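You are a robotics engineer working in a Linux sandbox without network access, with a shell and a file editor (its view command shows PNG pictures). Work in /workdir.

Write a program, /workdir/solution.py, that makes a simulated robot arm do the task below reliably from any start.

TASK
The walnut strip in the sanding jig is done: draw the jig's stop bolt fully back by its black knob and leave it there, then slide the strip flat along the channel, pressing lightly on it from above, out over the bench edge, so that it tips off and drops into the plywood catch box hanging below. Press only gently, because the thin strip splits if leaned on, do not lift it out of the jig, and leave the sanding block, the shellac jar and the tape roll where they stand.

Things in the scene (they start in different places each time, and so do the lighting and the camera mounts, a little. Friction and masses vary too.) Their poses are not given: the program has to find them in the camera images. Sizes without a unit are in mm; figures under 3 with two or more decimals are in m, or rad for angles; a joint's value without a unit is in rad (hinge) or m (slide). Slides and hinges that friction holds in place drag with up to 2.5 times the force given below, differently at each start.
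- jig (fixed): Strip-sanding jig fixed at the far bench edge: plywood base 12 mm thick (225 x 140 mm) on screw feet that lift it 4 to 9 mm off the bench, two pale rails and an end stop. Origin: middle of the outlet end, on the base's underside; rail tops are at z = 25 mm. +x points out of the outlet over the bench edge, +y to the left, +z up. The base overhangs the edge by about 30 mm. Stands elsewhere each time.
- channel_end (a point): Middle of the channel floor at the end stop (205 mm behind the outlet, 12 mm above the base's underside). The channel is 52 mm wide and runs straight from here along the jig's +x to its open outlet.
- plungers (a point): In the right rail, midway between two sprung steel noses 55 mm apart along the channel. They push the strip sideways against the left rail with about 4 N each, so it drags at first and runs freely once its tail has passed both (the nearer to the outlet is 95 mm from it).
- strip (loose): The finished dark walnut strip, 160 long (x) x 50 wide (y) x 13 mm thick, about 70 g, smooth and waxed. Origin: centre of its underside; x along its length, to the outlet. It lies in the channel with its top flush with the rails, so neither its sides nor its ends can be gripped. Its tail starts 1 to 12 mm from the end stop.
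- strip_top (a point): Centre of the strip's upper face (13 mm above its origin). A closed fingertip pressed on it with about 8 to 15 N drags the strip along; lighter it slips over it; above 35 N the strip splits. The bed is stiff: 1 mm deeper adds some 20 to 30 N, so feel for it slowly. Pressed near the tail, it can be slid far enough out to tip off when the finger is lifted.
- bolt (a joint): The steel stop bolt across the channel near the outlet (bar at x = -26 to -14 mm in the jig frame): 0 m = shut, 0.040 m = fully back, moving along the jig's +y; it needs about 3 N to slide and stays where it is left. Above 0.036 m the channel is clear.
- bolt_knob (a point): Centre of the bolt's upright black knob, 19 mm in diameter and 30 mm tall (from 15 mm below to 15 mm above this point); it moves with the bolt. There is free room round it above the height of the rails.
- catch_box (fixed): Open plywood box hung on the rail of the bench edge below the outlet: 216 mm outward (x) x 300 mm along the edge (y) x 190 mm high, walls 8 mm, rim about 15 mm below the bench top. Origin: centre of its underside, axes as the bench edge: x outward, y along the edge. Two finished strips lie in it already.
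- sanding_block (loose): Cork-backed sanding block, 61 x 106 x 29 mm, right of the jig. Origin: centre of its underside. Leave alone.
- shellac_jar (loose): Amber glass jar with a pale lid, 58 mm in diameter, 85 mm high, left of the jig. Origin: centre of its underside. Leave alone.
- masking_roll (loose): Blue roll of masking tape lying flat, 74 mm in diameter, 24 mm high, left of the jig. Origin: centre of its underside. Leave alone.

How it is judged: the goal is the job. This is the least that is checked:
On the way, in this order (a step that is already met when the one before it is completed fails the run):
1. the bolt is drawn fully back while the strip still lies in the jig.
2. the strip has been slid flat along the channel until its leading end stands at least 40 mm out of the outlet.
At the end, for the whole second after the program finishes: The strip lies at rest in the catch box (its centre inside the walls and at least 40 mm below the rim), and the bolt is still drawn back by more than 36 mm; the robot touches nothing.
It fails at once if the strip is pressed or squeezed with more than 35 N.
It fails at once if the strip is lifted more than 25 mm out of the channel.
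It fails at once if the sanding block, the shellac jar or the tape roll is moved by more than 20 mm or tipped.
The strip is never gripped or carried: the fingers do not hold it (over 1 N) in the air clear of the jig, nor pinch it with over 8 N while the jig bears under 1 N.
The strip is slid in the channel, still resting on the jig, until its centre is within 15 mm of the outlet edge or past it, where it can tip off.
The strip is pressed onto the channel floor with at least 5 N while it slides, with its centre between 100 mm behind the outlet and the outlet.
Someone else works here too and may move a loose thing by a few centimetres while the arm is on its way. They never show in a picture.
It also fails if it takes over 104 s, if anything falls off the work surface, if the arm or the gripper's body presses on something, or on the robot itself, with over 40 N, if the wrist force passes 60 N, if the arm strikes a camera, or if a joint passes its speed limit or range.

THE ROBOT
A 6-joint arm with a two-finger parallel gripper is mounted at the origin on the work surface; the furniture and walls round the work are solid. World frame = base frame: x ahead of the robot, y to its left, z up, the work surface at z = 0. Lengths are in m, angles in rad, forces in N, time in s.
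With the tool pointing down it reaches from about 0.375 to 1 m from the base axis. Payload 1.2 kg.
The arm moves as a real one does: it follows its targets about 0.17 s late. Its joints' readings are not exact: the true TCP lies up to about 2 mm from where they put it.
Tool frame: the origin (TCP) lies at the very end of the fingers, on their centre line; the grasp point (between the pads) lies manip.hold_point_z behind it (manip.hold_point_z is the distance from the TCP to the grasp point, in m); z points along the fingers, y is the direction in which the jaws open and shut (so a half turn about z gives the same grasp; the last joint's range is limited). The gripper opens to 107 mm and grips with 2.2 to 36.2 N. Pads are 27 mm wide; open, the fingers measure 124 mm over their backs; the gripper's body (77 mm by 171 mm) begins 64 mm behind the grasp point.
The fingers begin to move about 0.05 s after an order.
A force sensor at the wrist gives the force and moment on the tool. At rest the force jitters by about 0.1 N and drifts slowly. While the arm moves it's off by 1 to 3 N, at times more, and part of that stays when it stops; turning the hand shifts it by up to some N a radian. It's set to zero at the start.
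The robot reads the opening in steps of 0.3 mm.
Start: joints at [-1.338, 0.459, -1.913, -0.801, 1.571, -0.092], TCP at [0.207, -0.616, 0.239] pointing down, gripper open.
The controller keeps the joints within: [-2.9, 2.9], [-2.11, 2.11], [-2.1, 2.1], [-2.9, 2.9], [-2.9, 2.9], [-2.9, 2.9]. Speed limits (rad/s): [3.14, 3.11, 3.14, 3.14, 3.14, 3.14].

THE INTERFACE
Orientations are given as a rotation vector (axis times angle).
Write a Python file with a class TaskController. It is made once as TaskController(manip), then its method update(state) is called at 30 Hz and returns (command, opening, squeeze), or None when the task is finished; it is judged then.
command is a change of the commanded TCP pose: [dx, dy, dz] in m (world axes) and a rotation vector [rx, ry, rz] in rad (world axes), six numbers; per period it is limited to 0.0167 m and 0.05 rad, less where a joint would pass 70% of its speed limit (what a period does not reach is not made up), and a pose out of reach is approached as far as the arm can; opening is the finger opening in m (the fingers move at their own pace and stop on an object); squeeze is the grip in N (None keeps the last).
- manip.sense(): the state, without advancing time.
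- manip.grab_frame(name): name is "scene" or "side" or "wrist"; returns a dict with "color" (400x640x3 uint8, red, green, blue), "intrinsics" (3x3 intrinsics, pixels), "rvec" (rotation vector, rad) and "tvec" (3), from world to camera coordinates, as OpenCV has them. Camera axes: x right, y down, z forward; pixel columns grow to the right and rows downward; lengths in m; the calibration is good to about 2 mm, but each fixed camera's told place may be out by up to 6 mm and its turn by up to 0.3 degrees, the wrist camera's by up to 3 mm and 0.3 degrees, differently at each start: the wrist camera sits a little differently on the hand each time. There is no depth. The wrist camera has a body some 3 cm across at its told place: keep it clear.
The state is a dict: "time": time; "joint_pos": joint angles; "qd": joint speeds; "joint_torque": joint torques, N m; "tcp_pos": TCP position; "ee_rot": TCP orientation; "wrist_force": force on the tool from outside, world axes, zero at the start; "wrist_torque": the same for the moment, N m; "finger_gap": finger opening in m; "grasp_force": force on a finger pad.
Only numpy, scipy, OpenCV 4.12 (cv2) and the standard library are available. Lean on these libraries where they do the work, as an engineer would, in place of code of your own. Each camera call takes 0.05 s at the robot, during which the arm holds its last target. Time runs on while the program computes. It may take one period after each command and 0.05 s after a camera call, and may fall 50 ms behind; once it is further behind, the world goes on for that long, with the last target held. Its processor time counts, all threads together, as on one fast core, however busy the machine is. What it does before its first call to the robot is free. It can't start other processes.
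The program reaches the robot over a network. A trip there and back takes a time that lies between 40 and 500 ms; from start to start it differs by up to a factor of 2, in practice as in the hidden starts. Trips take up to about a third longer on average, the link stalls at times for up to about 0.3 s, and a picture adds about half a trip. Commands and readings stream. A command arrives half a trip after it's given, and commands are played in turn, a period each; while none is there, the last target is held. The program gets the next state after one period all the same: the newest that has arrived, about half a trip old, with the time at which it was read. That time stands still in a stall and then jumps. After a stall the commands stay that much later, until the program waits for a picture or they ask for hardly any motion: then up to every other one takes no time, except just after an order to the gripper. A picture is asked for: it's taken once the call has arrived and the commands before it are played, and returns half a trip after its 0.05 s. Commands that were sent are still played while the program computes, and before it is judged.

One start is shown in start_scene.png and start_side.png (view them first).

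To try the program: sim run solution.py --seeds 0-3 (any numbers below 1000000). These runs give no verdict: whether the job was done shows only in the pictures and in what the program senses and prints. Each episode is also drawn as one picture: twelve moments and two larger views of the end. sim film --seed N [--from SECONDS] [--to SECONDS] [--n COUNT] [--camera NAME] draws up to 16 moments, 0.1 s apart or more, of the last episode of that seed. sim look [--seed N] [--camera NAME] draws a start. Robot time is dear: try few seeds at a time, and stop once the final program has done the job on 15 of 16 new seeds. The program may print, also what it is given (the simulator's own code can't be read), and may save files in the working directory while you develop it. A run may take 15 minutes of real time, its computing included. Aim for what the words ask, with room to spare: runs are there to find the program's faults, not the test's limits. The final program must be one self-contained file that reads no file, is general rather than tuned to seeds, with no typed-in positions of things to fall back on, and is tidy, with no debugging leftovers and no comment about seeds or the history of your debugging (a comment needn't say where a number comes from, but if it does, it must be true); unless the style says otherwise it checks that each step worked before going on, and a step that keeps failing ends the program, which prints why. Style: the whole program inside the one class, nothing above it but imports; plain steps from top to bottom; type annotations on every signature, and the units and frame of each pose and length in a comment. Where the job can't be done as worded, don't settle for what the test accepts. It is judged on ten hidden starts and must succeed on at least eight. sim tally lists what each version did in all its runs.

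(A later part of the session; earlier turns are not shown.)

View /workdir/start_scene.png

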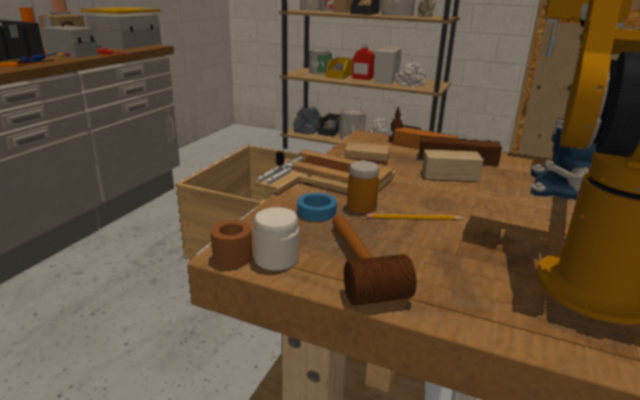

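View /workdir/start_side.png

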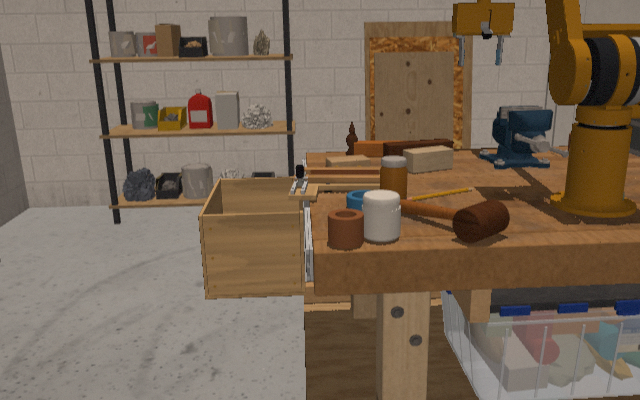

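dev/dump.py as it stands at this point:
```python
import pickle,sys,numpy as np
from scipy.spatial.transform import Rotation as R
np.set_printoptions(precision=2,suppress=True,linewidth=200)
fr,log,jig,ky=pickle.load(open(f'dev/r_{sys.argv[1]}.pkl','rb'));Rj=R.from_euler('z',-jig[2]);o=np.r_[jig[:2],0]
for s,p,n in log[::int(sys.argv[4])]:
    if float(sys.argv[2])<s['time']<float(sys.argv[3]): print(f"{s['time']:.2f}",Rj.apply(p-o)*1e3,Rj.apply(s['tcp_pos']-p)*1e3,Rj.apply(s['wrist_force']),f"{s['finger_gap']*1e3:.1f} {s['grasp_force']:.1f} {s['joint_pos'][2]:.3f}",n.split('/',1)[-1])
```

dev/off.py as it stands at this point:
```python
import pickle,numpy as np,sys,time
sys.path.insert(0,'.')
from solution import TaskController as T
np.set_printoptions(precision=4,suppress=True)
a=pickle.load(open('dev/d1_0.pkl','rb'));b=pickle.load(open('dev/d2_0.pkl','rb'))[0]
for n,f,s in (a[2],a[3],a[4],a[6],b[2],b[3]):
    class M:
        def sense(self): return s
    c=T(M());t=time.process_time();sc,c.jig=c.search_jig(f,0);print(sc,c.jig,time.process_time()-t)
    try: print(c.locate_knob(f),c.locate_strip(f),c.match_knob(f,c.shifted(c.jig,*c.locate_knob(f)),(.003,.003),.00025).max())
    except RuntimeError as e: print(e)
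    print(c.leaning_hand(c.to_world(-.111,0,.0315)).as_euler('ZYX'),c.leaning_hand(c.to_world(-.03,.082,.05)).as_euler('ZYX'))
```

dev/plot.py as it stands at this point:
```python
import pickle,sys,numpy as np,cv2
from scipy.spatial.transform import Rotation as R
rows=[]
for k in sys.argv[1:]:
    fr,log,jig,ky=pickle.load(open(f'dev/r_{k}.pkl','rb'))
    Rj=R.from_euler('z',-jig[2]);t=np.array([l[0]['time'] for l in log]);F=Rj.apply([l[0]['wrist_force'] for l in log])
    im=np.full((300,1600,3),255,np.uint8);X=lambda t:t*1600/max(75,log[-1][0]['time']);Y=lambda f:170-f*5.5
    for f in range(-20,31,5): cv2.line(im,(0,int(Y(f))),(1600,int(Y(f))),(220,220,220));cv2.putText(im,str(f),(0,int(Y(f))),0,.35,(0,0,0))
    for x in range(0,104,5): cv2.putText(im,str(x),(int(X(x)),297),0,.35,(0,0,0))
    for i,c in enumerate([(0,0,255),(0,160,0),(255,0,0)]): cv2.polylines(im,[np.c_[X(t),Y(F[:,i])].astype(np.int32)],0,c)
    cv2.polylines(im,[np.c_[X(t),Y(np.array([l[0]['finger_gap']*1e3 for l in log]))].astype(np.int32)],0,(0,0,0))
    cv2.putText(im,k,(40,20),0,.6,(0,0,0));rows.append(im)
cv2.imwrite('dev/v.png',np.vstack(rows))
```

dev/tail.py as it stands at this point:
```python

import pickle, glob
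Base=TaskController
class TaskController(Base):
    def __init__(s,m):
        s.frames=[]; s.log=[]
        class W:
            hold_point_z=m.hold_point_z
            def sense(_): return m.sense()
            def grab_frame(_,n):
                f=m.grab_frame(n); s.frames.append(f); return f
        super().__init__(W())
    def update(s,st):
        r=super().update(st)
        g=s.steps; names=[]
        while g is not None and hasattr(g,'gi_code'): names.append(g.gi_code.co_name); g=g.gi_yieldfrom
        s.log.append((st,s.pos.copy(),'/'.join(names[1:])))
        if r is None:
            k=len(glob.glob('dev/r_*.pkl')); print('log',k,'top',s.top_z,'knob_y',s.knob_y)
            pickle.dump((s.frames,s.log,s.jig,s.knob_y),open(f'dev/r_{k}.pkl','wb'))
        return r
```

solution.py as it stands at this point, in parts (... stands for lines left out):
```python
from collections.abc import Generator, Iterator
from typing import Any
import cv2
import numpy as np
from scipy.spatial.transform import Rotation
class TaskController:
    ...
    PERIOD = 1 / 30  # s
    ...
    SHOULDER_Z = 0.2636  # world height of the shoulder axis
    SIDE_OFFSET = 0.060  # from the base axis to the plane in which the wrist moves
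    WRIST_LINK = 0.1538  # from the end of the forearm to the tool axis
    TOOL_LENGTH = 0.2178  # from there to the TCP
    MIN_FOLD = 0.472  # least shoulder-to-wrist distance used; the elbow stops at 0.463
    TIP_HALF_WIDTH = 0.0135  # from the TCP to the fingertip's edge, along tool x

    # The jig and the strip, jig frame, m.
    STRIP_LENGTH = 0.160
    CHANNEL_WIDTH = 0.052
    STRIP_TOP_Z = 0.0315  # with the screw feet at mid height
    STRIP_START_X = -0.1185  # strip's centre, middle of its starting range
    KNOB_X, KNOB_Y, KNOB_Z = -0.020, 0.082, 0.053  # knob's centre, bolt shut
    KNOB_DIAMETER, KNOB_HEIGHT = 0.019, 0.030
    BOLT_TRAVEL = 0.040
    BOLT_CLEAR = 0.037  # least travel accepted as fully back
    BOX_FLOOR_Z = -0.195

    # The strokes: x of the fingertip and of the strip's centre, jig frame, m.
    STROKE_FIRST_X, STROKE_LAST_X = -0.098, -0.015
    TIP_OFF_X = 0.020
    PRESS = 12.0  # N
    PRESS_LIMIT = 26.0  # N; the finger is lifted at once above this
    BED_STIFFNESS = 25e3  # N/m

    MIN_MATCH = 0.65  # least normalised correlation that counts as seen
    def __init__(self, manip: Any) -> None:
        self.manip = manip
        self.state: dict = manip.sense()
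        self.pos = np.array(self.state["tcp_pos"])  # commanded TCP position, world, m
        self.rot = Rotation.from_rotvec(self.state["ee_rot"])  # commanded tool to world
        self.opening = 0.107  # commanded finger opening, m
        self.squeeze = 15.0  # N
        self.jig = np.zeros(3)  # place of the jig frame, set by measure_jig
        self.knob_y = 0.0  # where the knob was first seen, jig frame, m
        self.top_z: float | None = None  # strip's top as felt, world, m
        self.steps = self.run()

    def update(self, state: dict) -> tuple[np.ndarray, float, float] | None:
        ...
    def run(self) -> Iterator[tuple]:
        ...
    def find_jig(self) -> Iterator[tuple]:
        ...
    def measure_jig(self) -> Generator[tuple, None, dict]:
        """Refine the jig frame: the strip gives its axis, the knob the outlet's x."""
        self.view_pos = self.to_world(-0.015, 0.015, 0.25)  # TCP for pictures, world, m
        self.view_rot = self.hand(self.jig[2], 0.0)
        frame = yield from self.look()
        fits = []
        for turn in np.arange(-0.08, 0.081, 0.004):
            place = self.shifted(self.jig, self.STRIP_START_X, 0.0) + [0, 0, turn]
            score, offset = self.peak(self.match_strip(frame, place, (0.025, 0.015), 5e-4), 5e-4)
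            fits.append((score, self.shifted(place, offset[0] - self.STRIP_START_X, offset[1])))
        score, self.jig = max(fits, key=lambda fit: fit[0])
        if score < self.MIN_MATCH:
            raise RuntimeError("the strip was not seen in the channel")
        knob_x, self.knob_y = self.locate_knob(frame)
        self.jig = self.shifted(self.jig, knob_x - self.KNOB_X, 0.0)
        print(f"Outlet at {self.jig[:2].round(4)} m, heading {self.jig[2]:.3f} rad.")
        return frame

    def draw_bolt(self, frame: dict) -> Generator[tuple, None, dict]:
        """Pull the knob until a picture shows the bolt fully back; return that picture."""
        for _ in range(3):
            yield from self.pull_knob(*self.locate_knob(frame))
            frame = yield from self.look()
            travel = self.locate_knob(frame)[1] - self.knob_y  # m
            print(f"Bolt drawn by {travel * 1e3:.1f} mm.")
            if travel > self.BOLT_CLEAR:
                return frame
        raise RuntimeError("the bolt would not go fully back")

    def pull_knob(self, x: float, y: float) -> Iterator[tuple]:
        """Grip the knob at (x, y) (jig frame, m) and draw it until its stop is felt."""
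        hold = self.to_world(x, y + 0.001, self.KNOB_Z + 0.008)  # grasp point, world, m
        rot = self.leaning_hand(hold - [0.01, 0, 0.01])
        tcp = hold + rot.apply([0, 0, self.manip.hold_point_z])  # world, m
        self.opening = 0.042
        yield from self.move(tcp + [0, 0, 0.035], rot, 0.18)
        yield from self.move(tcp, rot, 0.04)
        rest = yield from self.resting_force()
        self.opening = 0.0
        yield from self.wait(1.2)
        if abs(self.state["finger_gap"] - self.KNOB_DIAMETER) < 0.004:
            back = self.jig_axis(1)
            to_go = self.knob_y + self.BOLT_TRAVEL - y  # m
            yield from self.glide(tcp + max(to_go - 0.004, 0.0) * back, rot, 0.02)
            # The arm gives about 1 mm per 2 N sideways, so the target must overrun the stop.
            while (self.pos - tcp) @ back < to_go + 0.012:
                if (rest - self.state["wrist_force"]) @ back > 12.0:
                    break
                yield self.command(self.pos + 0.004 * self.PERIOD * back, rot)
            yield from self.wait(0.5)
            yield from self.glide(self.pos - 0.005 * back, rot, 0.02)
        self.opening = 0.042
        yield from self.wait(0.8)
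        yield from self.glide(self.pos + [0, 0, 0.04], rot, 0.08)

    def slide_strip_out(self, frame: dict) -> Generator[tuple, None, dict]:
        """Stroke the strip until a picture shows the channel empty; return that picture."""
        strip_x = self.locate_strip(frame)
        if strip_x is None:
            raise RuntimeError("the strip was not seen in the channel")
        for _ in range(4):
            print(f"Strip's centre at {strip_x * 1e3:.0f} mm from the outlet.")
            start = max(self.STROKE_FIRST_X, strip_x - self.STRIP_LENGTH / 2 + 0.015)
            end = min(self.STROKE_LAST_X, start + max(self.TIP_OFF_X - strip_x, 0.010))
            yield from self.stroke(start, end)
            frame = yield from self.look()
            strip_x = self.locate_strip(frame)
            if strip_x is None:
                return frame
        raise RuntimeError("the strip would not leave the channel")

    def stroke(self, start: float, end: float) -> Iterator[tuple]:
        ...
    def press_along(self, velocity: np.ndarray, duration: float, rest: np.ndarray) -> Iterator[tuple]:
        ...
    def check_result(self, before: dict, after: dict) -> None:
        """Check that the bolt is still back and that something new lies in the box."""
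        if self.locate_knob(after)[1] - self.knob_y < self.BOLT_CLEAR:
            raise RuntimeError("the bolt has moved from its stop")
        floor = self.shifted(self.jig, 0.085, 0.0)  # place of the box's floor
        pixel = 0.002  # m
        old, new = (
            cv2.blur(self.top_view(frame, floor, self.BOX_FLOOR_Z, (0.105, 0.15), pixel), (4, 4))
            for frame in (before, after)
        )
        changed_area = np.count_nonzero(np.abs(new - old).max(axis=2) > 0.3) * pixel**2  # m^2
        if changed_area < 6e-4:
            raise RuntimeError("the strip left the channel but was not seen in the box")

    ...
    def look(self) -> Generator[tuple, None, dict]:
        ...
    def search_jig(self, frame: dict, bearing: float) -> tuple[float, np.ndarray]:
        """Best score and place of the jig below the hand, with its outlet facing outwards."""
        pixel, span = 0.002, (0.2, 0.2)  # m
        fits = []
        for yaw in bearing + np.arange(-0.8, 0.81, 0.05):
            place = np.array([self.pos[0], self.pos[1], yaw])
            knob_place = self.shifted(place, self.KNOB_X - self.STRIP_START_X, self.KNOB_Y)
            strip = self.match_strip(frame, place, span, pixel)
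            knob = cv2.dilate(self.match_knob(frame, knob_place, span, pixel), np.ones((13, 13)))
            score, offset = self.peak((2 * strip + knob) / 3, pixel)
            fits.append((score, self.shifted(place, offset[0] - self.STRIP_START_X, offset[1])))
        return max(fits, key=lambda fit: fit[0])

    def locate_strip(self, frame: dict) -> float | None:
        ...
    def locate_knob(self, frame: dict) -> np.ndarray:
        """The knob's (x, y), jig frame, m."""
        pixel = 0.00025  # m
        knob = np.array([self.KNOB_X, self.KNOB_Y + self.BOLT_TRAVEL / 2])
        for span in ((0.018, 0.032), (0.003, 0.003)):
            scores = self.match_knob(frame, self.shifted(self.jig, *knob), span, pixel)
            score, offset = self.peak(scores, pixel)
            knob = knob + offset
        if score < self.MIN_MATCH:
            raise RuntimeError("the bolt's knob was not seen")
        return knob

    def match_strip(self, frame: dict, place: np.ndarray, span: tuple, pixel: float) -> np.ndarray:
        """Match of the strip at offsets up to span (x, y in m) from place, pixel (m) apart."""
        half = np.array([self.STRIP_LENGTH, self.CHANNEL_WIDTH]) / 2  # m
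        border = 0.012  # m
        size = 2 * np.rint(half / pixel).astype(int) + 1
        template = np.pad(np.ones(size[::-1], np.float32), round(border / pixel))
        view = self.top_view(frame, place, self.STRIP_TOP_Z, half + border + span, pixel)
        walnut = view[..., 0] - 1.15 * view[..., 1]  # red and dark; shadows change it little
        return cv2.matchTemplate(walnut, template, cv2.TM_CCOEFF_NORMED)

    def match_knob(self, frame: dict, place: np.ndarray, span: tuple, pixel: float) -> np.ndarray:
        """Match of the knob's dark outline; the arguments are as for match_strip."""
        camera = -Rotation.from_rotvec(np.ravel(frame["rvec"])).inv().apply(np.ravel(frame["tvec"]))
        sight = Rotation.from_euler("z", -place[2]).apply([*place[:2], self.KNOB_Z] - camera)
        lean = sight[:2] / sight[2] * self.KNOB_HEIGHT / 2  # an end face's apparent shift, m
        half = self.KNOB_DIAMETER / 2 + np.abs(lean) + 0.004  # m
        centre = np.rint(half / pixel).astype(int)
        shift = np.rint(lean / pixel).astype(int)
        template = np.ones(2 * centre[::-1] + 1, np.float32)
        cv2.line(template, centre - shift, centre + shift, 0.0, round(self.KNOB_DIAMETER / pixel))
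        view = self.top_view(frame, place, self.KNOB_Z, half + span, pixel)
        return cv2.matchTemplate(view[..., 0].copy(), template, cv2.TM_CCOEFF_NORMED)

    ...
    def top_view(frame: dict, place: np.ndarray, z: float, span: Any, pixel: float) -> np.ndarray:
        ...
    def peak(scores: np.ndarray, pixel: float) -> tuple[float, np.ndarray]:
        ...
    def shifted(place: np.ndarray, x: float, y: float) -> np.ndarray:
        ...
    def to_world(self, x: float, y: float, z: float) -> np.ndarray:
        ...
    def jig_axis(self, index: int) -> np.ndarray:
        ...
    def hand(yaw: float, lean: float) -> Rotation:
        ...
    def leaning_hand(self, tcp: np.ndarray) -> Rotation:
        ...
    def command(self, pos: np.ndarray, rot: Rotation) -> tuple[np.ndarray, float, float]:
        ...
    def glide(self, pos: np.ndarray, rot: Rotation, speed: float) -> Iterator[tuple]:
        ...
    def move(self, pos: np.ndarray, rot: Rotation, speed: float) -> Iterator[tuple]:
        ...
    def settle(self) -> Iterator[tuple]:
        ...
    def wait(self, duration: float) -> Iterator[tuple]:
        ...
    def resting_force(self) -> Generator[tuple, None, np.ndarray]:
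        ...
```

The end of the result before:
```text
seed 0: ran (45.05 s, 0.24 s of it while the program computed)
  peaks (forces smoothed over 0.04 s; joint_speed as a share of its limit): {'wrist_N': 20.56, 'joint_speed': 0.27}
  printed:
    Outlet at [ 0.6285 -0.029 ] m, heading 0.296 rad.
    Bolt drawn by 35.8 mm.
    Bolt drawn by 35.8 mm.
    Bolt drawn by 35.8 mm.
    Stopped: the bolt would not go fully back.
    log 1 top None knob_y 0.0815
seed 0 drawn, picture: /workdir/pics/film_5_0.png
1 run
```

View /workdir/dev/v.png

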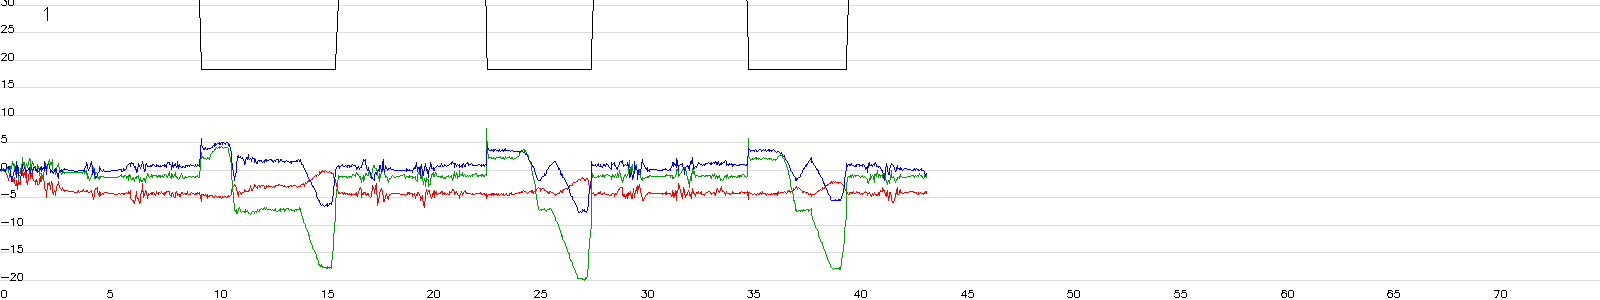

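```bash
cd /workdir; python3 dev/dump.py 1 12.5 16.8 4; python3 dev/dump.py 1 22 28.5 5; python3 -c "
import pickle,cv2,numpy as np
fr=pickle.load(open('dev/r_1.pkl','rb'))[0]
cv2.imwrite('dev/v2.png',np.hstack([cv2.resize(f['color'][110:260,190:390,::-1],None,fx=4,fy=4,interpolation=cv2.INTER_CUBIC) for f in fr[1:3]]))"
```

View /workdir/dev/v2.png

```text
12.54 [-22.73 120.9   49.83] [ 0.4  -5.06  0.31] [-2.96 -7.18  1.64] 18.2 15.0 -2.059 pull_knob
12.64 [-22.73 121.43  49.83] [ 0.41 -5.18  0.29] [-2.97 -7.17  1.85] 18.2 15.0 -2.060 pull_knob
12.82 [-22.73 121.97  49.83] [ 0.39 -5.02  0.3 ] [-3.02 -7.28  1.36] 18.2 15.0 -2.060 pull_knob
12.90 [-22.73 122.5   49.83] [ 0.39 -5.24  0.28] [-2.82 -7.06  1.7 ] 18.2 15.0 -2.060 pull_knob
13.07 [-22.73 123.03  49.83] [ 0.4  -5.06  0.28] [-2.61 -7.36  1.31] 18.2 15.0 -2.060 pull_knob
13.17 [-22.73 123.57  49.83] [ 0.4  -5.26  0.26] [-2.86 -7.08  1.83] 18.2 15.0 -2.060 pull_knob
13.32 [-22.73 124.1   49.83] [ 0.42 -5.2   0.3 ] [-2.99 -7.54  1.41] 18.2 15.0 -2.061 pull_knob
13.47 [-22.73 124.63  49.83] [ 0.4  -5.23  0.26] [-2.96 -6.98  1.49] 18.2 15.0 -2.061 pull_knob
13.61 [-22.73 125.17  49.83] [ 0.43 -5.19  0.29] [-2.8  -7.12  1.57] 18.2 15.0 -2.061 pull_knob
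13.71 [-22.73 125.7   49.83] [ 0.44 -5.31  0.28] [-2.99 -7.37  1.62] 18.2 15.0 -2.061 pull_knob
13.88 [-22.73 126.23  49.83] [ 0.46 -5.2   0.3 ] [-3.02 -7.14  1.6 ] 18.2 15.0 -2.061 pull_knob
14.02 [-22.73 126.77  49.83] [ 0.44 -5.15  0.29] [-2.96 -7.2   1.77] 18.2 15.0 -2.062 pull_knob
14.10 [-22.73 127.3   49.83] [ 0.44 -5.35  0.29] [-3.   -6.98  1.95] 18.2 15.0 -2.062 pull_knob
14.27 [-22.73 127.83  49.83] [ 0.45 -5.77  0.29] [-2.93 -9.78  0.23] 18.2 15.0 -2.062 pull_knob
14.41 [-22.73 128.37  49.83] [ 0.45 -6.29  0.31] [ -2.24 -11.02  -0.92] 18.2 15.0 -2.062 pull_knob
14.53 [-22.73 128.9   49.83] [ 0.45 -6.78  0.29] [ -2.03 -12.34  -1.66] 18.2 15.0 -2.062 pull_knob
14.67 [-22.73 129.03  49.83] [ 0.41 -6.94  0.28] [ -1.57 -14.08  -2.89] 18.2 15.0 -2.062 pull_knob/wait
14.82 [-22.73 129.03  49.83] [ 0.47 -6.91  0.33] [ -1.26 -15.49  -4.29] 18.2 15.0 -2.062 pull_knob/wait
14.94 [-22.73 129.03  49.83] [ 0.44 -6.9   0.31] [ -0.94 -17.1   -5.48] 18.2 15.0 -2.062 pull_knob/wait
15.06 [-22.73 129.03  49.83] [ 0.45 -6.91  0.33] [ -0.32 -17.26  -6.42] 18.2 15.0 -2.062 pull_knob/wait
15.21 [-22.73 126.97  49.83] [ 0.48 -4.82  0.35] [ -0.51 -17.77  -6.6 ] 18.2 15.0 -2.062 pull_knob/glide
15.35 [-22.73 124.18  49.83] [ 0.45 -2.03  0.37] [ -0.5  -17.92  -6.16] 18.2 15.0 -2.062 pull_knob/glide
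15.46 [-22.73 124.03  49.83] [ 0.45 -1.87  0.35] [ -0.19 -17.71  -6.14] 18.2 15.0 -2.062 pull_knob/wait
15.62 [-22.73 124.03  49.83] [ 0.44 -1.94  0.31] [ -0.7  -13.95  -4.01] 18.2 15.0 -2.062 pull_knob/wait
15.68 [-22.73 124.03  49.83] [ 0.45 -1.95  0.3 ] [ -1.48 -10.54  -1.96] 18.2 15.0 -2.062 pull_knob/wait
15.87 [-22.73 124.03  49.83] [-0.48 -0.52 -0.25] [-4.32 -0.97  0.65] 37.4 0.0 -2.063 pull_knob/wait
16.00 [-22.73 124.03  49.83] [-0.41 -0.19 -0.16] [-4.18 -1.18  0.84] 41.6 0.0 -2.063 pull_knob/wait
16.14 [-22.73 124.03  49.83] [-0.31 -0.03  0.16] [-4.07 -1.14  0.7 ] 42.0 0.0 -2.063 pull_knob/wait
16.27 [-22.73 124.03  53.65] [-0.29 -0.   -3.55] [-4.41 -1.51  0.86] 42.0 0.0 -2.063 pull_knob/glide
16.38 [-22.73 124.03  67.74] [ -0.25   0.01 -17.57] [-4.54 -1.32  0.49] 42.0 0.0 -2.063 pull_knob/glide
16.48 [-22.73 124.03  83.21] [ -0.28  -0.01 -33.05] [-4.28 -1.4   0.64] 42.0 0.0 -2.063 pull_knob/glide
16.67 [-22.73 124.03  89.83] [ -0.22   0.02 -38.7 ] [-4.26 -1.    0.8 ] 42.0 0.0 -2.063 pull_knob/glide
16.77 [-22.57 119.88  95.93] [ -0.81   4.27 -41.09] [-4.75 -0.86  0.47] 42.0 0.0 -2.062 look/move/glide
22.01 [-22.71 118.25  49.89] [ 0.06 -0.17  0.8 ] [-4.21 -1.01  1.  ] 42.0 0.0 -2.046 pull_knob/move/settle
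22.15 [-22.71 118.25  49.89] [ 0.17 -0.14  0.85] [-4.52 -0.88  0.8 ] 42.0 0.0 -2.047 pull_knob/resting_force
22.35 [-22.71 118.25  49.89] [ 0.06 -0.13  0.61] [-4.2  -0.72  0.77] 42.0 0.0 -2.047 pull_knob/wait
22.53 [-22.71 118.25  49.89] [ 0.05 -0.15  0.54] [-4.17 -1.06  0.89] 42.0 0.0 -2.047 pull_knob/wait
22.66 [-22.71 118.25  49.89] [ 0.04 -0.14  0.51] [-4.28 -1.07  0.92] 42.0 0.0 -2.047 pull_knob/wait
22.82 [-22.71 118.25  49.89] [0.07 0.8  0.39] [-5.25  7.55  2.67] 22.5 3.3 -2.047 pull_knob/wait
23.02 [-22.71 118.25  49.89] [-0.03  1.25  0.32] [-4.28  2.22  3.66] 18.2 15.0 -2.047 pull_knob/wait
23.17 [-22.71 118.25  49.89] [0.   1.25 0.38] [-4.34  2.13  3.5 ] 18.2 15.0 -2.047 pull_knob/wait
23.35 [-22.71 118.25  49.89] [-0.02  1.24  0.34] [-4.28  2.18  3.52] 18.2 15.0 -2.047 pull_knob/wait
23.53 [-22.71 118.25  49.89] [0.02 1.25 0.36] [-4.5   2.35  3.54] 18.2 15.0 -2.047 pull_knob/wait
23.68 [-22.71 118.4   49.89] [-0.01  1.06  0.37] [-4.37  2.21  3.86] 18.2 15.0 -2.047 pull_knob/glide
23.87 [-22.71 118.63  49.89] [0.01 0.86 0.36] [-4.55  2.42  3.55] 18.2 15.0 -2.047 pull_knob
24.02 [-22.71 119.3   49.89] [0.02 0.18 0.36] [-4.41  2.25  3.59] 18.2 15.0 -2.047 pull_knob
24.06 [-22.71 119.97  49.89] [-0.01 -0.48  0.35] [-4.46  1.95  3.4 ] 18.2 15.0 -2.047 pull_knob
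24.36 [-22.71 120.63  49.89] [-0.01 -1.15  0.37] [-4.2   3.1   3.17] 18.2 15.0 -2.047 pull_knob
24.50 [-22.71 121.3   49.89] [-0.03 -1.85  0.39] [-4.09  3.63  3.4 ] 18.2 15.0 -2.047 pull_knob
24.63 [-22.71 121.97  49.89] [-0.01 -2.51  0.41] [-3.99  3.49  2.78] 18.2 15.0 -2.047 pull_knob
24.82 [-22.71 122.63  49.89] [-0.04 -3.16  0.39] [-3.88  1.71  1.71] 18.2 15.0 -2.047 pull_knob
25.01 [-22.71 123.3   49.89] [-0.01 -3.82  0.4 ] [-4.36 -1.23  0.59] 18.2 15.0 -2.047 pull_knob
25.17 [-22.71 123.97  49.89] [ 0.02 -4.43  0.43] [-3.59 -4.97 -1.37] 18.2 15.0 -2.047 pull_knob
25.35 [-22.71 124.63  49.89] [ 0.02 -4.84  0.42] [-3.84 -7.16 -1.73] 18.2 15.0 -2.047 pull_knob
25.53 [-22.71 125.3   49.89] [ 0.03 -4.9   0.39] [-3.75 -7.15 -0.59] 18.2 15.0 -2.048 pull_knob
25.68 [-22.71 125.97  49.89] [ 0.03 -5.04  0.37] [-4.   -7.12  0.16] 18.2 15.0 -2.048 pull_knob
25.78 [-22.71 126.63  49.89] [ 0.07 -5.32  0.36] [-3.86 -6.94  0.81] 18.2 15.0 -2.048 pull_knob
26.03 [-22.71 127.3   49.89] [ 0.05 -5.22  0.31] [-4.42 -8.78  1.57] 18.2 15.0 -2.048 pull_knob
26.19 [-22.71 127.97  49.89] [ 0.05 -5.88  0.32] [ -4.34 -10.05   0.16] 18.2 15.0 -2.048 pull_knob
26.32 [-22.71 128.63  49.89] [ 0.07 -6.53  0.33] [ -4.05 -11.62  -0.65] 18.2 15.0 -2.048 pull_knob
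26.49 [-22.71 129.17  49.89] [ 0.07 -7.06  0.37] [ -3.3  -13.29  -1.88] 18.2 15.0 -2.048 pull_knob/wait
26.68 [-22.71 129.17  49.89] [ 0.06 -7.01  0.38] [ -3.11 -15.27  -3.55] 18.2 15.0 -2.049 pull_knob/wait
26.86 [-22.71 129.17  49.89] [ 0.12 -7.02  0.39] [ -2.57 -17.23  -5.22] 18.2 15.0 -2.049 pull_knob/wait
26.92 [-22.71 129.02  49.89] [ 0.05 -6.88  0.37] [ -2.3  -17.95  -5.78] 18.2 15.0 -2.049 pull_knob/glide
27.12 [-22.71 125.42  49.89] [ 0.06 -3.26  0.37] [ -1.67 -19.69  -7.64] 18.2 15.0 -2.049 pull_knob/glide
27.34 [-22.71 124.17  49.89] [ 0.06 -2.    0.38] [ -1.56 -19.95  -7.34] 18.2 15.0 -2.049 pull_knob/wait
27.50 [-22.71 124.17  49.89] [ 0.06 -1.99  0.36] [ -1.54 -19.69  -7.64] 18.2 15.0 -2.049 pull_knob/wait
27.68 [-22.71 124.17  49.89] [ 0.03 -2.07  0.33] [ -3.33 -11.34  -2.87] 18.2 15.0 -2.049 pull_knob/wait
27.87 [-22.71 124.17  49.89] [-0.12  0.01 -0.  ] [-4.58 -1.45  0.85] 38.9 0.0 -2.049 pull_knob/wait
28.03 [-22.71 124.17  49.89] [-0.17  0.22  0.02] [-4.23 -1.06  1.23] 42.0 0.0 -2.049 pull_knob/wait
28.20 [-22.71 124.17  53.71] [-0.12  0.18 -3.55] [-4.42 -1.12  0.58] 42.0 0.0 -2.049 pull_knob/glide
28.36 [-22.71 124.17  71.98] [ -0.06   0.19 -21.69] [-4.1  -1.09  0.92] 42.0 0.0 -2.049 pull_knob/glide
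28.42 [-22.71 124.17  88.16] [ -0.08   0.19 -37.89] [-4.52 -0.86  1.1 ] 42.0 0.0 -2.049 pull_knob/glide
```

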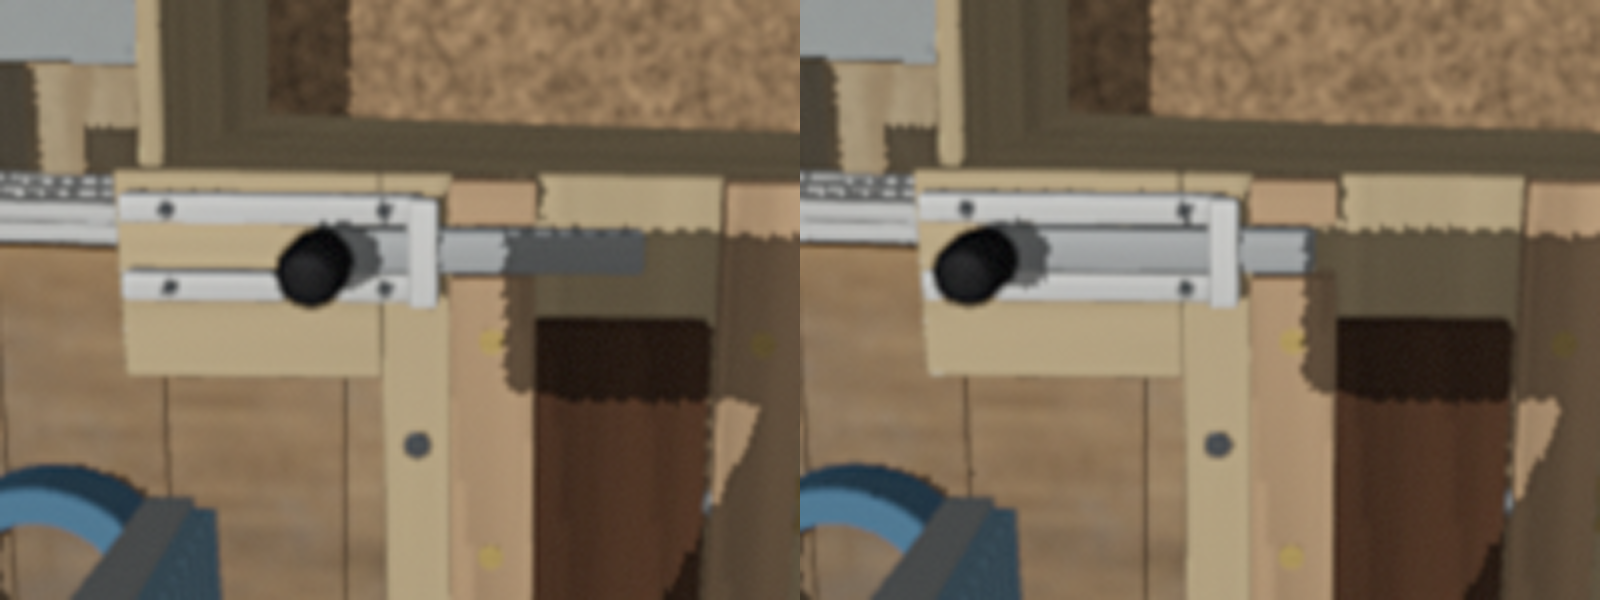

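```bash
cd /workdir; cat > dev/t2.py <<'E'
import pickle,numpy as np,sys,cv2
sys.path.insert(0,'.')
from solution import TaskController as T
from scipy.spatial.transform import Rotation as R
np.set_printoptions(precision=4,suppress=True)
fr,log,jig,ky=pickle.load(open(f'dev/r_{sys.argv[1]}.pkl','rb'))
class M:
    def sense(self): return log[0][0]
c=T(M());c.jig=jig
ims=[]
for f in fr[1:3]:
    C=-R.from_rotvec(f['rvec']).inv().apply(f['tvec']);print(R.from_euler('z',-jig[2]).apply(C-np.r_[jig[:2],0]),f['intrinsics'][0],c.locate_knob(f))
    v=(np.exp(c.top_view(f,c.shifted(jig,-.09,.04),.0315,(.14,.12),.00035))-8).clip(0,255).astype(np.uint8)[...,::-1].copy()
    P=lambda x,y:(round((x+.09)/.00035+400),round((y-.04)/.00035+343))
    cv2.rectangle(v,P(-.205,-.026),P(0,.026),(0,0,255));cv2.rectangle(v,P(-.225,-.07),P(0,.07),(0,255,0))
    k=c.locate_knob(f);Cj=R.from_euler('z',-jig[2]).apply(C-np.r_[jig[:2],0])
    for z in (.038,.068):
        s=(Cj[2]-.0315)/(Cj[2]-z);cv2.circle(v,P(*(Cj[:2]+(k-Cj[:2])*s)),round(.0095*s/.00035),(0,255,255))
    ims.append(v)
cv2.imwrite('dev/v2.png',np.hstack(ims))
E
python3 dev/t2.py 1
```

View /workdir/dev/v2.png

```text
[0.0552 0.0292 0.4082] [347.4992   0.     320.3389] [-0.02    0.0815]
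[0.0553 0.0293 0.4076] [347.4992   0.     320.3389] [-0.0198  0.1173]
```

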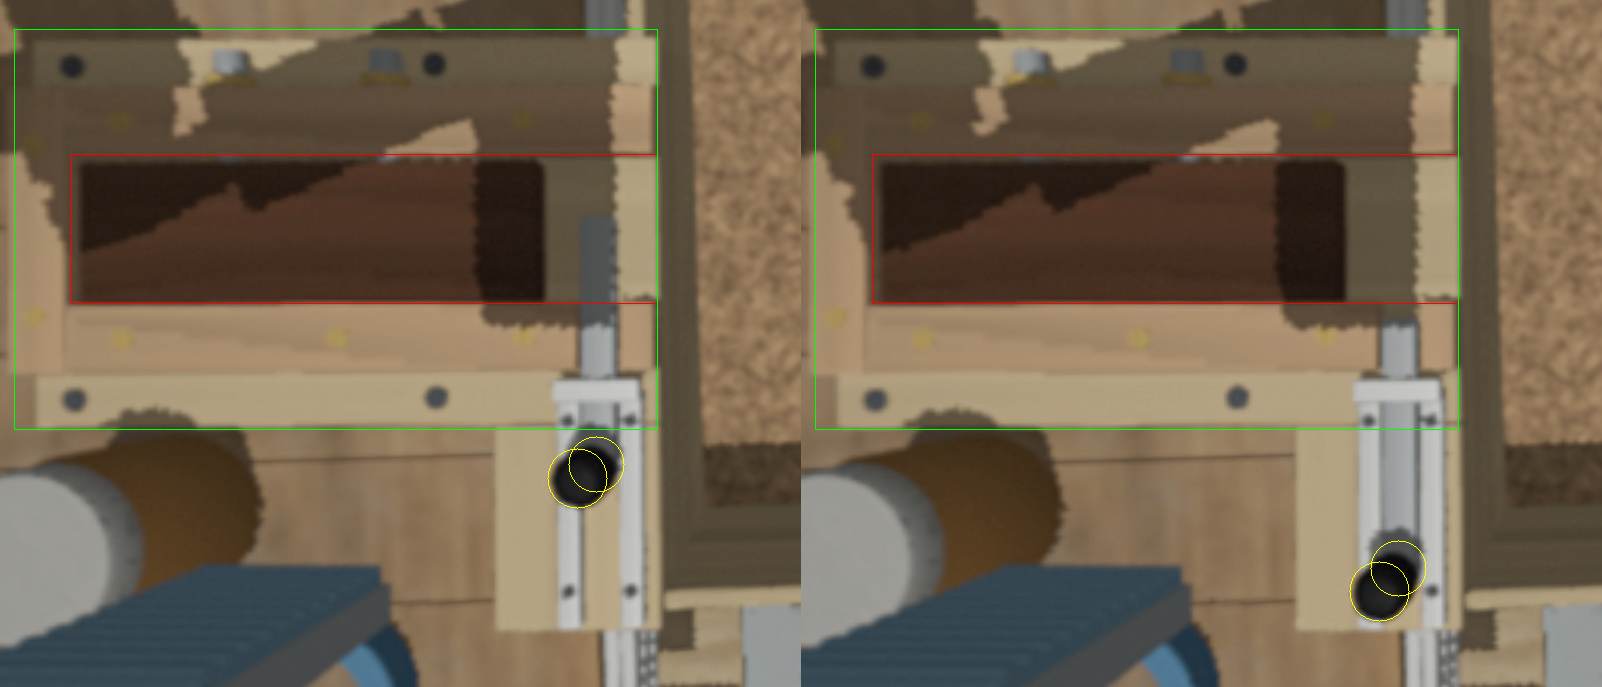

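```bash
cd /workdir; python3 - <<'E'
s=open('solution.py').read()
def rep(a,b):
    global s
    assert s.count(a)==1,a
    s=s.replace(a,b)
def between(a,b,new):
    global s
    s=s[:s.index(a)]+new+s[s.index(b):]
rep('''    STRIP_LENGTH = 0.160
    CHANNEL_WIDTH = 0.052
''','''    STRIP_LENGTH, STRIP_WIDTH = 0.160, 0.050
''')
rep("self.CHANNEL_WIDTH","self.STRIP_WIDTH")
between("    KNOB_X, KNOB_Y","    BOX_FLOOR_Z",'''    KNOB_X, KNOB_Z = -0.020, 0.053  # knob's centre
    KNOB_SHUT_Y, KNOB_BACK_Y = 0.080, 0.120
    KNOB_CLEAR_Y = 0.116  # least y at which the channel is clear
    KNOB_DIAMETER = 0.019
    KNOB_BARREL = 0.016  # height of the knob's outline without its rounded ends
''')
rep("        self.knob_y = 0.0  # where the knob was first seen, jig frame, m\n","")
rep('''        knob_x, self.knob_y = self.locate_knob(frame)
        self.jig = self.shifted(self.jig, knob_x - self.KNOB_X, 0.0)
''','''        self.jig = self.shifted(self.jig, self.locate_knob(frame)[0] - self.KNOB_X, 0.0)
''')
between("    def draw_bolt","    def slide_strip_out",'''    def draw_bolt(self, frame: dict) -> Generator[tuple, None, dict]:
        """Pull the knob until the bolt is felt and seen to be back; return the last picture."""
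        knob = self.locate_knob(frame)
        for _ in range(3):
            stop_felt = yield from self.pull_knob(*knob)
            frame = yield from self.look()
            start_y, knob = knob[1], self.locate_knob(frame)
            print(f"Knob from y = {start_y * 1e3:.1f} to {knob[1] * 1e3:.1f} mm, stop felt: {stop_felt}.")
            if stop_felt and knob[1] > self.KNOB_CLEAR_Y:
                return frame
        raise RuntimeError("the bolt would not go fully back")

    def pull_knob(self, x: float, y: float) -> Generator[tuple, None, bool]:
        """Grip the knob at (x, y) (jig frame, m) and draw it; return whether its stop was felt."""
        # Aiming a little to the left keeps the closing fingers from pushing the bolt shut.
        hold = self.to_world(x, y + 0.003, self.KNOB_Z + 0.008)  # grasp point, world, m
        rot = self.leaning_hand(hold - [0.01, 0, 0.01])
        tcp = hold + rot.apply([0, 0, self.manip.hold_point_z])  # world, m
        self.opening = self.KNOB_OPENING
        yield from self.move(tcp + [0, 0, 0.035], rot, 0.18)
        yield from self.move(tcp, rot, 0.04)
        rest = yield from self.resting_force()
        self.opening = 0.0
        yield from self.wait(1.2)

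        stop_felt = False
        if abs(self.state["finger_gap"] - self.KNOB_DIAMETER) < 0.004:
            back = self.jig_axis(1)
            to_go = self.KNOB_BACK_Y - y  # m
            yield from self.glide(tcp + max(to_go - 0.005, 0.0) * back, rot, 0.02)
            # The arm gives about 1 mm per 2 N sideways, so the target must overrun the stop.
            while not stop_felt and (self.pos - tcp) @ back < to_go + 0.014:
                yield self.command(self.pos + 0.004 * self.PERIOD * back, rot)
                stop_felt = (rest - self.state["wrist_force"]) @ back > self.STOP_FORCE
            yield from self.glide(self.pos - 0.003 * back, rot, 0.02)
        self.opening = self.KNOB_OPENING
        yield from self.wait(0.8)
        yield from self.glide(self.pos + [0, 0, 0.04], rot, 0.08)
        return stop_felt

''')
rep('''    # The strokes:''','''    KNOB_OPENING = 0.044  # finger opening round the knob, m
    STOP_FORCE = 12.0  # N; well above the bolt's drag

    # The strokes:''')
rep("self.locate_knob(after)[1] - self.knob_y < self.BOLT_CLEAR","self.locate_knob(after)[1] < self.KNOB_CLEAR_Y")
rep("self.STRIP_START_X, self.KNOB_Y)","self.STRIP_START_X, self.KNOB_SHUT_Y)")
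rep("self.KNOB_Y + self.BOLT_TRAVEL / 2","(self.KNOB_SHUT_Y + self.KNOB_BACK_Y) / 2")
rep("self.KNOB_HEIGHT / 2  # an end face's apparent shift, m","self.KNOB_BARREL / 2  # its ends' apparent shift, m")
open('solution.py','w').write(s)
E
sed -i "s/,'knob_y',s.knob_y//; s/s.jig,s.knob_y/s.jig,0/" dev/tail.py; python3 dev/t2.py 1; python3 dev/off.py;  cat solution.py dev/tail.py > dev/logged.py; sim run dev/logged.py --seeds 1; python3 dev/plot.py 2
```

View /workdir/dev/v.png

```text
[0.0552 0.0292 0.4082] [347.4992   0.     320.3389] [-0.0208  0.0825]
[0.0553 0.0293 0.4076] [347.4992   0.     320.3389] [-0.0205  0.119 ]
0.5539052486419678 [ 0.6127 -0.3886  0.15  ] 0.20685020099999996
the bolt's knob was not seen
[0.15   0.     3.1416] [0.15   0.     3.1416]
0.8827177882194519 [ 0.624  -0.0277  0.3   ] 0.12318444700000009
[-0.0173  0.0805] -0.119 0.86719817
[0.3    0.48   3.1416] [0.3    0.26   3.1416]
0.884177029132843 [ 0.6259 -0.0269  0.3   ] 0.10829960699999996
[-0.0185  0.0808] -0.118 0.8826723
[0.3    0.48   3.1416] [0.3    0.24   3.1416]
0.8966631889343262 [ 0.625  -0.0285  0.3   ] 0.11083609500000002
[-0.018   0.0828] -0.119 0.88147855
[0.3    0.48   3.1416] [0.3    0.24   3.1416]
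0.5982895493507385 [ 0.6135 -0.3733  0.2   ] 0.0933614089999999
the bolt's knob was not seen
[0.2    0.     3.1416] [0.2    0.     3.1416]
0.9104313850402832 [ 0.6357 -0.0609  0.3   ] 0.10455031999999997
[-0.0158  0.0785] -0.119 0.91266084
[0.3    0.42   3.1416] [0.3    0.22   3.1416]
seed 1: ran (97.32 s, 0.23 s of it while the program computed)
  peaks (forces smoothed over 0.04 s; joint_speed as a share of its limit): {'wrist_N': 19.71, 'joint_speed': 0.29}
  printed:
    Outlet at [ 0.6376 -0.0633] m, heading 0.278 rad.
    Knob from y = 81.0 to 120.0 mm, stop felt: True.
    Strip's centre at -121 mm from the outlet.
    Strip's centre at -121 mm from the outlet.
    Strip's centre at -121 mm from the outlet.
    Strip's centre at -121 mm from the outlet.
    Stopped: the strip would not leave the channel.
    log 2 top 0.0325749726093904
seed 1 drawn, picture: /workdir/pics/film_6_1.png
1 run
```

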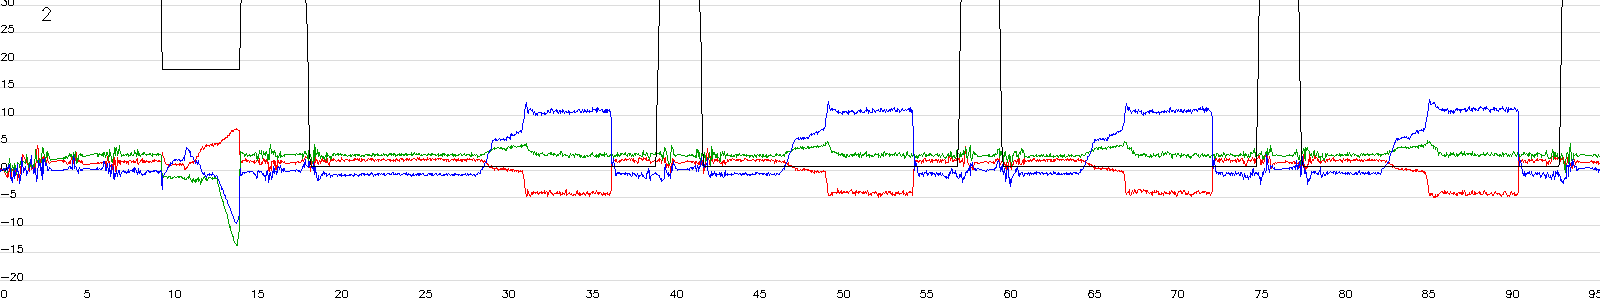

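```bash
cd /workdir; python3 dev/dump.py 2 27 38 8; sim film --seed 1 --from 30 --to 37 --n 4 --camera wrist;  sim film --seed 1 --from 30 --to 37 --n 4 --camera side
```

```text
27.02 [-110.33    0.     39.31] [-0.02 -0.18  0.9 ] [ 1.99  2.72 -0.97] 0.6 0.0 -2.064 stroke
27.28 [-110.33    0.     39.13] [-0.03 -0.15  0.89] [ 1.63  2.58 -0.86] 0.6 0.0 -2.064 stroke
27.57 [-110.33    0.     38.94] [-0.04 -0.15  0.83] [ 1.58  2.74 -0.95] 0.6 0.0 -2.064 stroke
27.82 [-110.33    0.     38.75] [-0.03 -0.17  0.89] [ 1.83  2.73 -0.7 ] 0.6 0.0 -2.064 stroke
28.07 [-110.33    0.     38.57] [-0.05 -0.15  0.87] [ 2.06  2.61 -0.85] 0.6 0.0 -2.064 stroke
28.28 [-110.33    0.     38.38] [ 0.   -0.15  0.91] [ 2.04  2.7  -0.8 ] 0.6 0.0 -2.064 stroke
28.61 [-110.33    0.     38.19] [-0.04 -0.16  0.87] [ 1.89  2.45 -0.43] 0.6 0.1 -2.065 stroke
28.88 [-110.33    0.     38.01] [-0.   -0.15  0.96] [1.47 2.76 0.37] 0.6 0.6 -2.065 stroke
29.17 [-110.33    0.     37.87] [ 0.05 -0.21  0.97] [1.07 3.36 2.67] 0.6 1.7 -2.065 stroke/wait
29.39 [-110.33    0.     37.87] [ 0.08 -0.21  0.9 ] [0.75 3.79 4.84] 0.6 2.7 -2.065 stroke/wait
29.66 [-110.33    0.     37.85] [ 0.05 -0.23  0.87] [0.37 3.91 5.5 ] 0.6 3.2 -2.065 stroke/press_along
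29.96 [-110.33    0.     37.79] [ 0.09 -0.24  0.93] [0.24 4.   5.46] 0.6 3.2 -2.065 stroke/press_along
30.23 [-110.33    0.     37.74] [ 0.09 -0.2   0.96] [0.23 3.63 5.53] 0.6 3.2 -2.065 stroke/press_along
30.49 [-110.33    0.     37.69] [ 0.08 -0.23  1.  ] [-0.04  3.99  5.63] 0.6 3.5 -2.065 stroke/press_along
30.73 [-110.33    0.     37.64] [ 0.05 -0.21  1.03] [-0.13  4.23  6.52] 0.6 3.7 -2.065 stroke/press_along
31.02 [-107.53   -0.     37.6 ] [-2.72 -0.2   1.05] [-0.43  4.36  6.59] 0.6 3.9 -2.065 stroke/press_along
31.23 [-104.33   -0.     37.56] [-5.94 -0.22  1.06] [-0.1   4.23  7.59] 0.6 4.2 -2.065 stroke/press_along
31.50 [-101.13   -0.     37.56] [-8.52 -0.32  0.97] [-4.78  4.24 11.77] 0.6 6.1 -2.061 stroke/press_along
31.82 [-97.93  -0.    37.56] [-7.92 -0.88  1.02] [-4.46  3.4  11.02] 0.6 5.8 -2.051 stroke/press_along
32.09 [-94.73  -0.    37.55] [-7.8  -1.03  1.03] [-4.07  3.14 10.29] 0.6 5.6 -2.043 stroke/press_along
32.35 [-91.53  -0.    37.55] [-8.12 -1.11  1.09] [-4.18  2.98 10.48] 0.6 5.6 -2.035 stroke/press_along
32.58 [-88.33  -0.    37.54] [-8.66 -1.13  1.06] [-3.76  2.63 10.25] 0.6 5.6 -2.028 stroke/press_along
32.90 [-85.13  -0.    37.53] [-7.91 -1.15  1.1 ] [-3.78  3.1  10.42] 0.6 5.6 -2.018 stroke/press_along
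33.15 [-81.93  -0.    37.53] [-8.44 -1.17  1.12] [-4.26  3.   10.63] 0.6 5.6 -2.011 stroke/press_along
33.43 [-78.73  -0.    37.52] [-8.33 -1.19  1.11] [-4.27  3.04 10.78] 0.6 5.7 -2.002 stroke/press_along
33.63 [-75.53  -0.    37.52] [-9.14 -1.16  1.13] [-4.12  2.42 10.96] 0.6 5.7 -1.996 stroke/press_along
33.97 [-72.33  -0.    37.51] [-8.28 -1.18  1.13] [-4.24  2.37 10.54] 0.6 5.8 -1.986 stroke/press_along
34.23 [-69.13  -0.    37.51] [-8.39 -1.19  1.16] [-4.59  2.73 10.48] 0.6 5.7 -1.977 stroke/press_along
34.48 [-65.93  -0.    37.5 ] [-8.55 -1.21  1.16] [-3.98  2.81 10.61] 0.6 5.7 -1.969 stroke/press_along
34.73 [-62.73  -0.    37.5 ] [-8.63 -1.23  1.18] [-4.22  2.56 10.51] 0.6 5.7 -1.961 stroke/press_along
35.01 [-59.53  -0.    37.5 ] [-8.53 -1.24  1.19] [-4.61  2.29 10.78] 0.6 5.8 -1.952 stroke/press_along
35.29 [-56.33  -0.    37.49] [-8.38 -1.27  1.19] [-4.53  2.86 10.64] 0.6 5.9 -1.943 stroke/press_along
35.52 [-53.13  -0.    37.49] [-8.79 -1.25  1.21] [-4.25  2.43 10.96] 0.6 5.8 -1.936 stroke/press_along
35.82 [-49.93  -0.    37.49] [-8.41 -1.29  1.2 ] [-4.29  2.51 10.74] 0.6 5.8 -1.926 stroke/press_along
36.09 [-46.73  -0.    37.49] [-8.3  -1.28  1.23] [-4.43  2.78 10.44] 0.6 5.8 -1.917 stroke/press_along
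36.32 [-43.53  -0.    37.48] [-8.72 -1.27  1.29] [-4.13  2.59 10.38] 0.6 5.8 -1.910 stroke/press_along
36.63 [-40.33  -0.    37.46] [-7.21 -0.73  0.84] [1.24 2.87 0.73] 0.6 0.6 -1.899 stroke/press_along
36.85 [-37.13  -0.    37.35] [-7.93 -0.01  0.09] [ 1.83  2.83 -0.92] 0.6 0.0 -1.891 stroke/press_along
37.08 [-33.93  -0.    37.24] [-8.04 -0.01  0.5 ] [ 1.51  2.67 -0.69] 0.6 0.0 -1.883 stroke/press_along
37.42 [-30.73  -0.    37.13] [-7.12 -0.13  0.72] [ 2.09  3.09 -0.44] 0.6 0.0 -1.872 stroke/press_along
37.68 [-27.53  -0.    37.01] [-7.11 -0.15  0.72] [ 1.9   2.82 -0.81] 0.6 0.0 -1.863 stroke/press_along
37.95 [-27.13  -0.    43.42] [-4.3  -0.17 -5.77] [ 1.42  3.01 -0.59] 0.6 0.0 -1.855 stroke/glide
picture: /workdir/pics/part_1_1.png
picture: /workdir/pics/part_2_1.png
```

View /workdir/pics/part_1_1.png

View /workdir/pics/part_2_1.png

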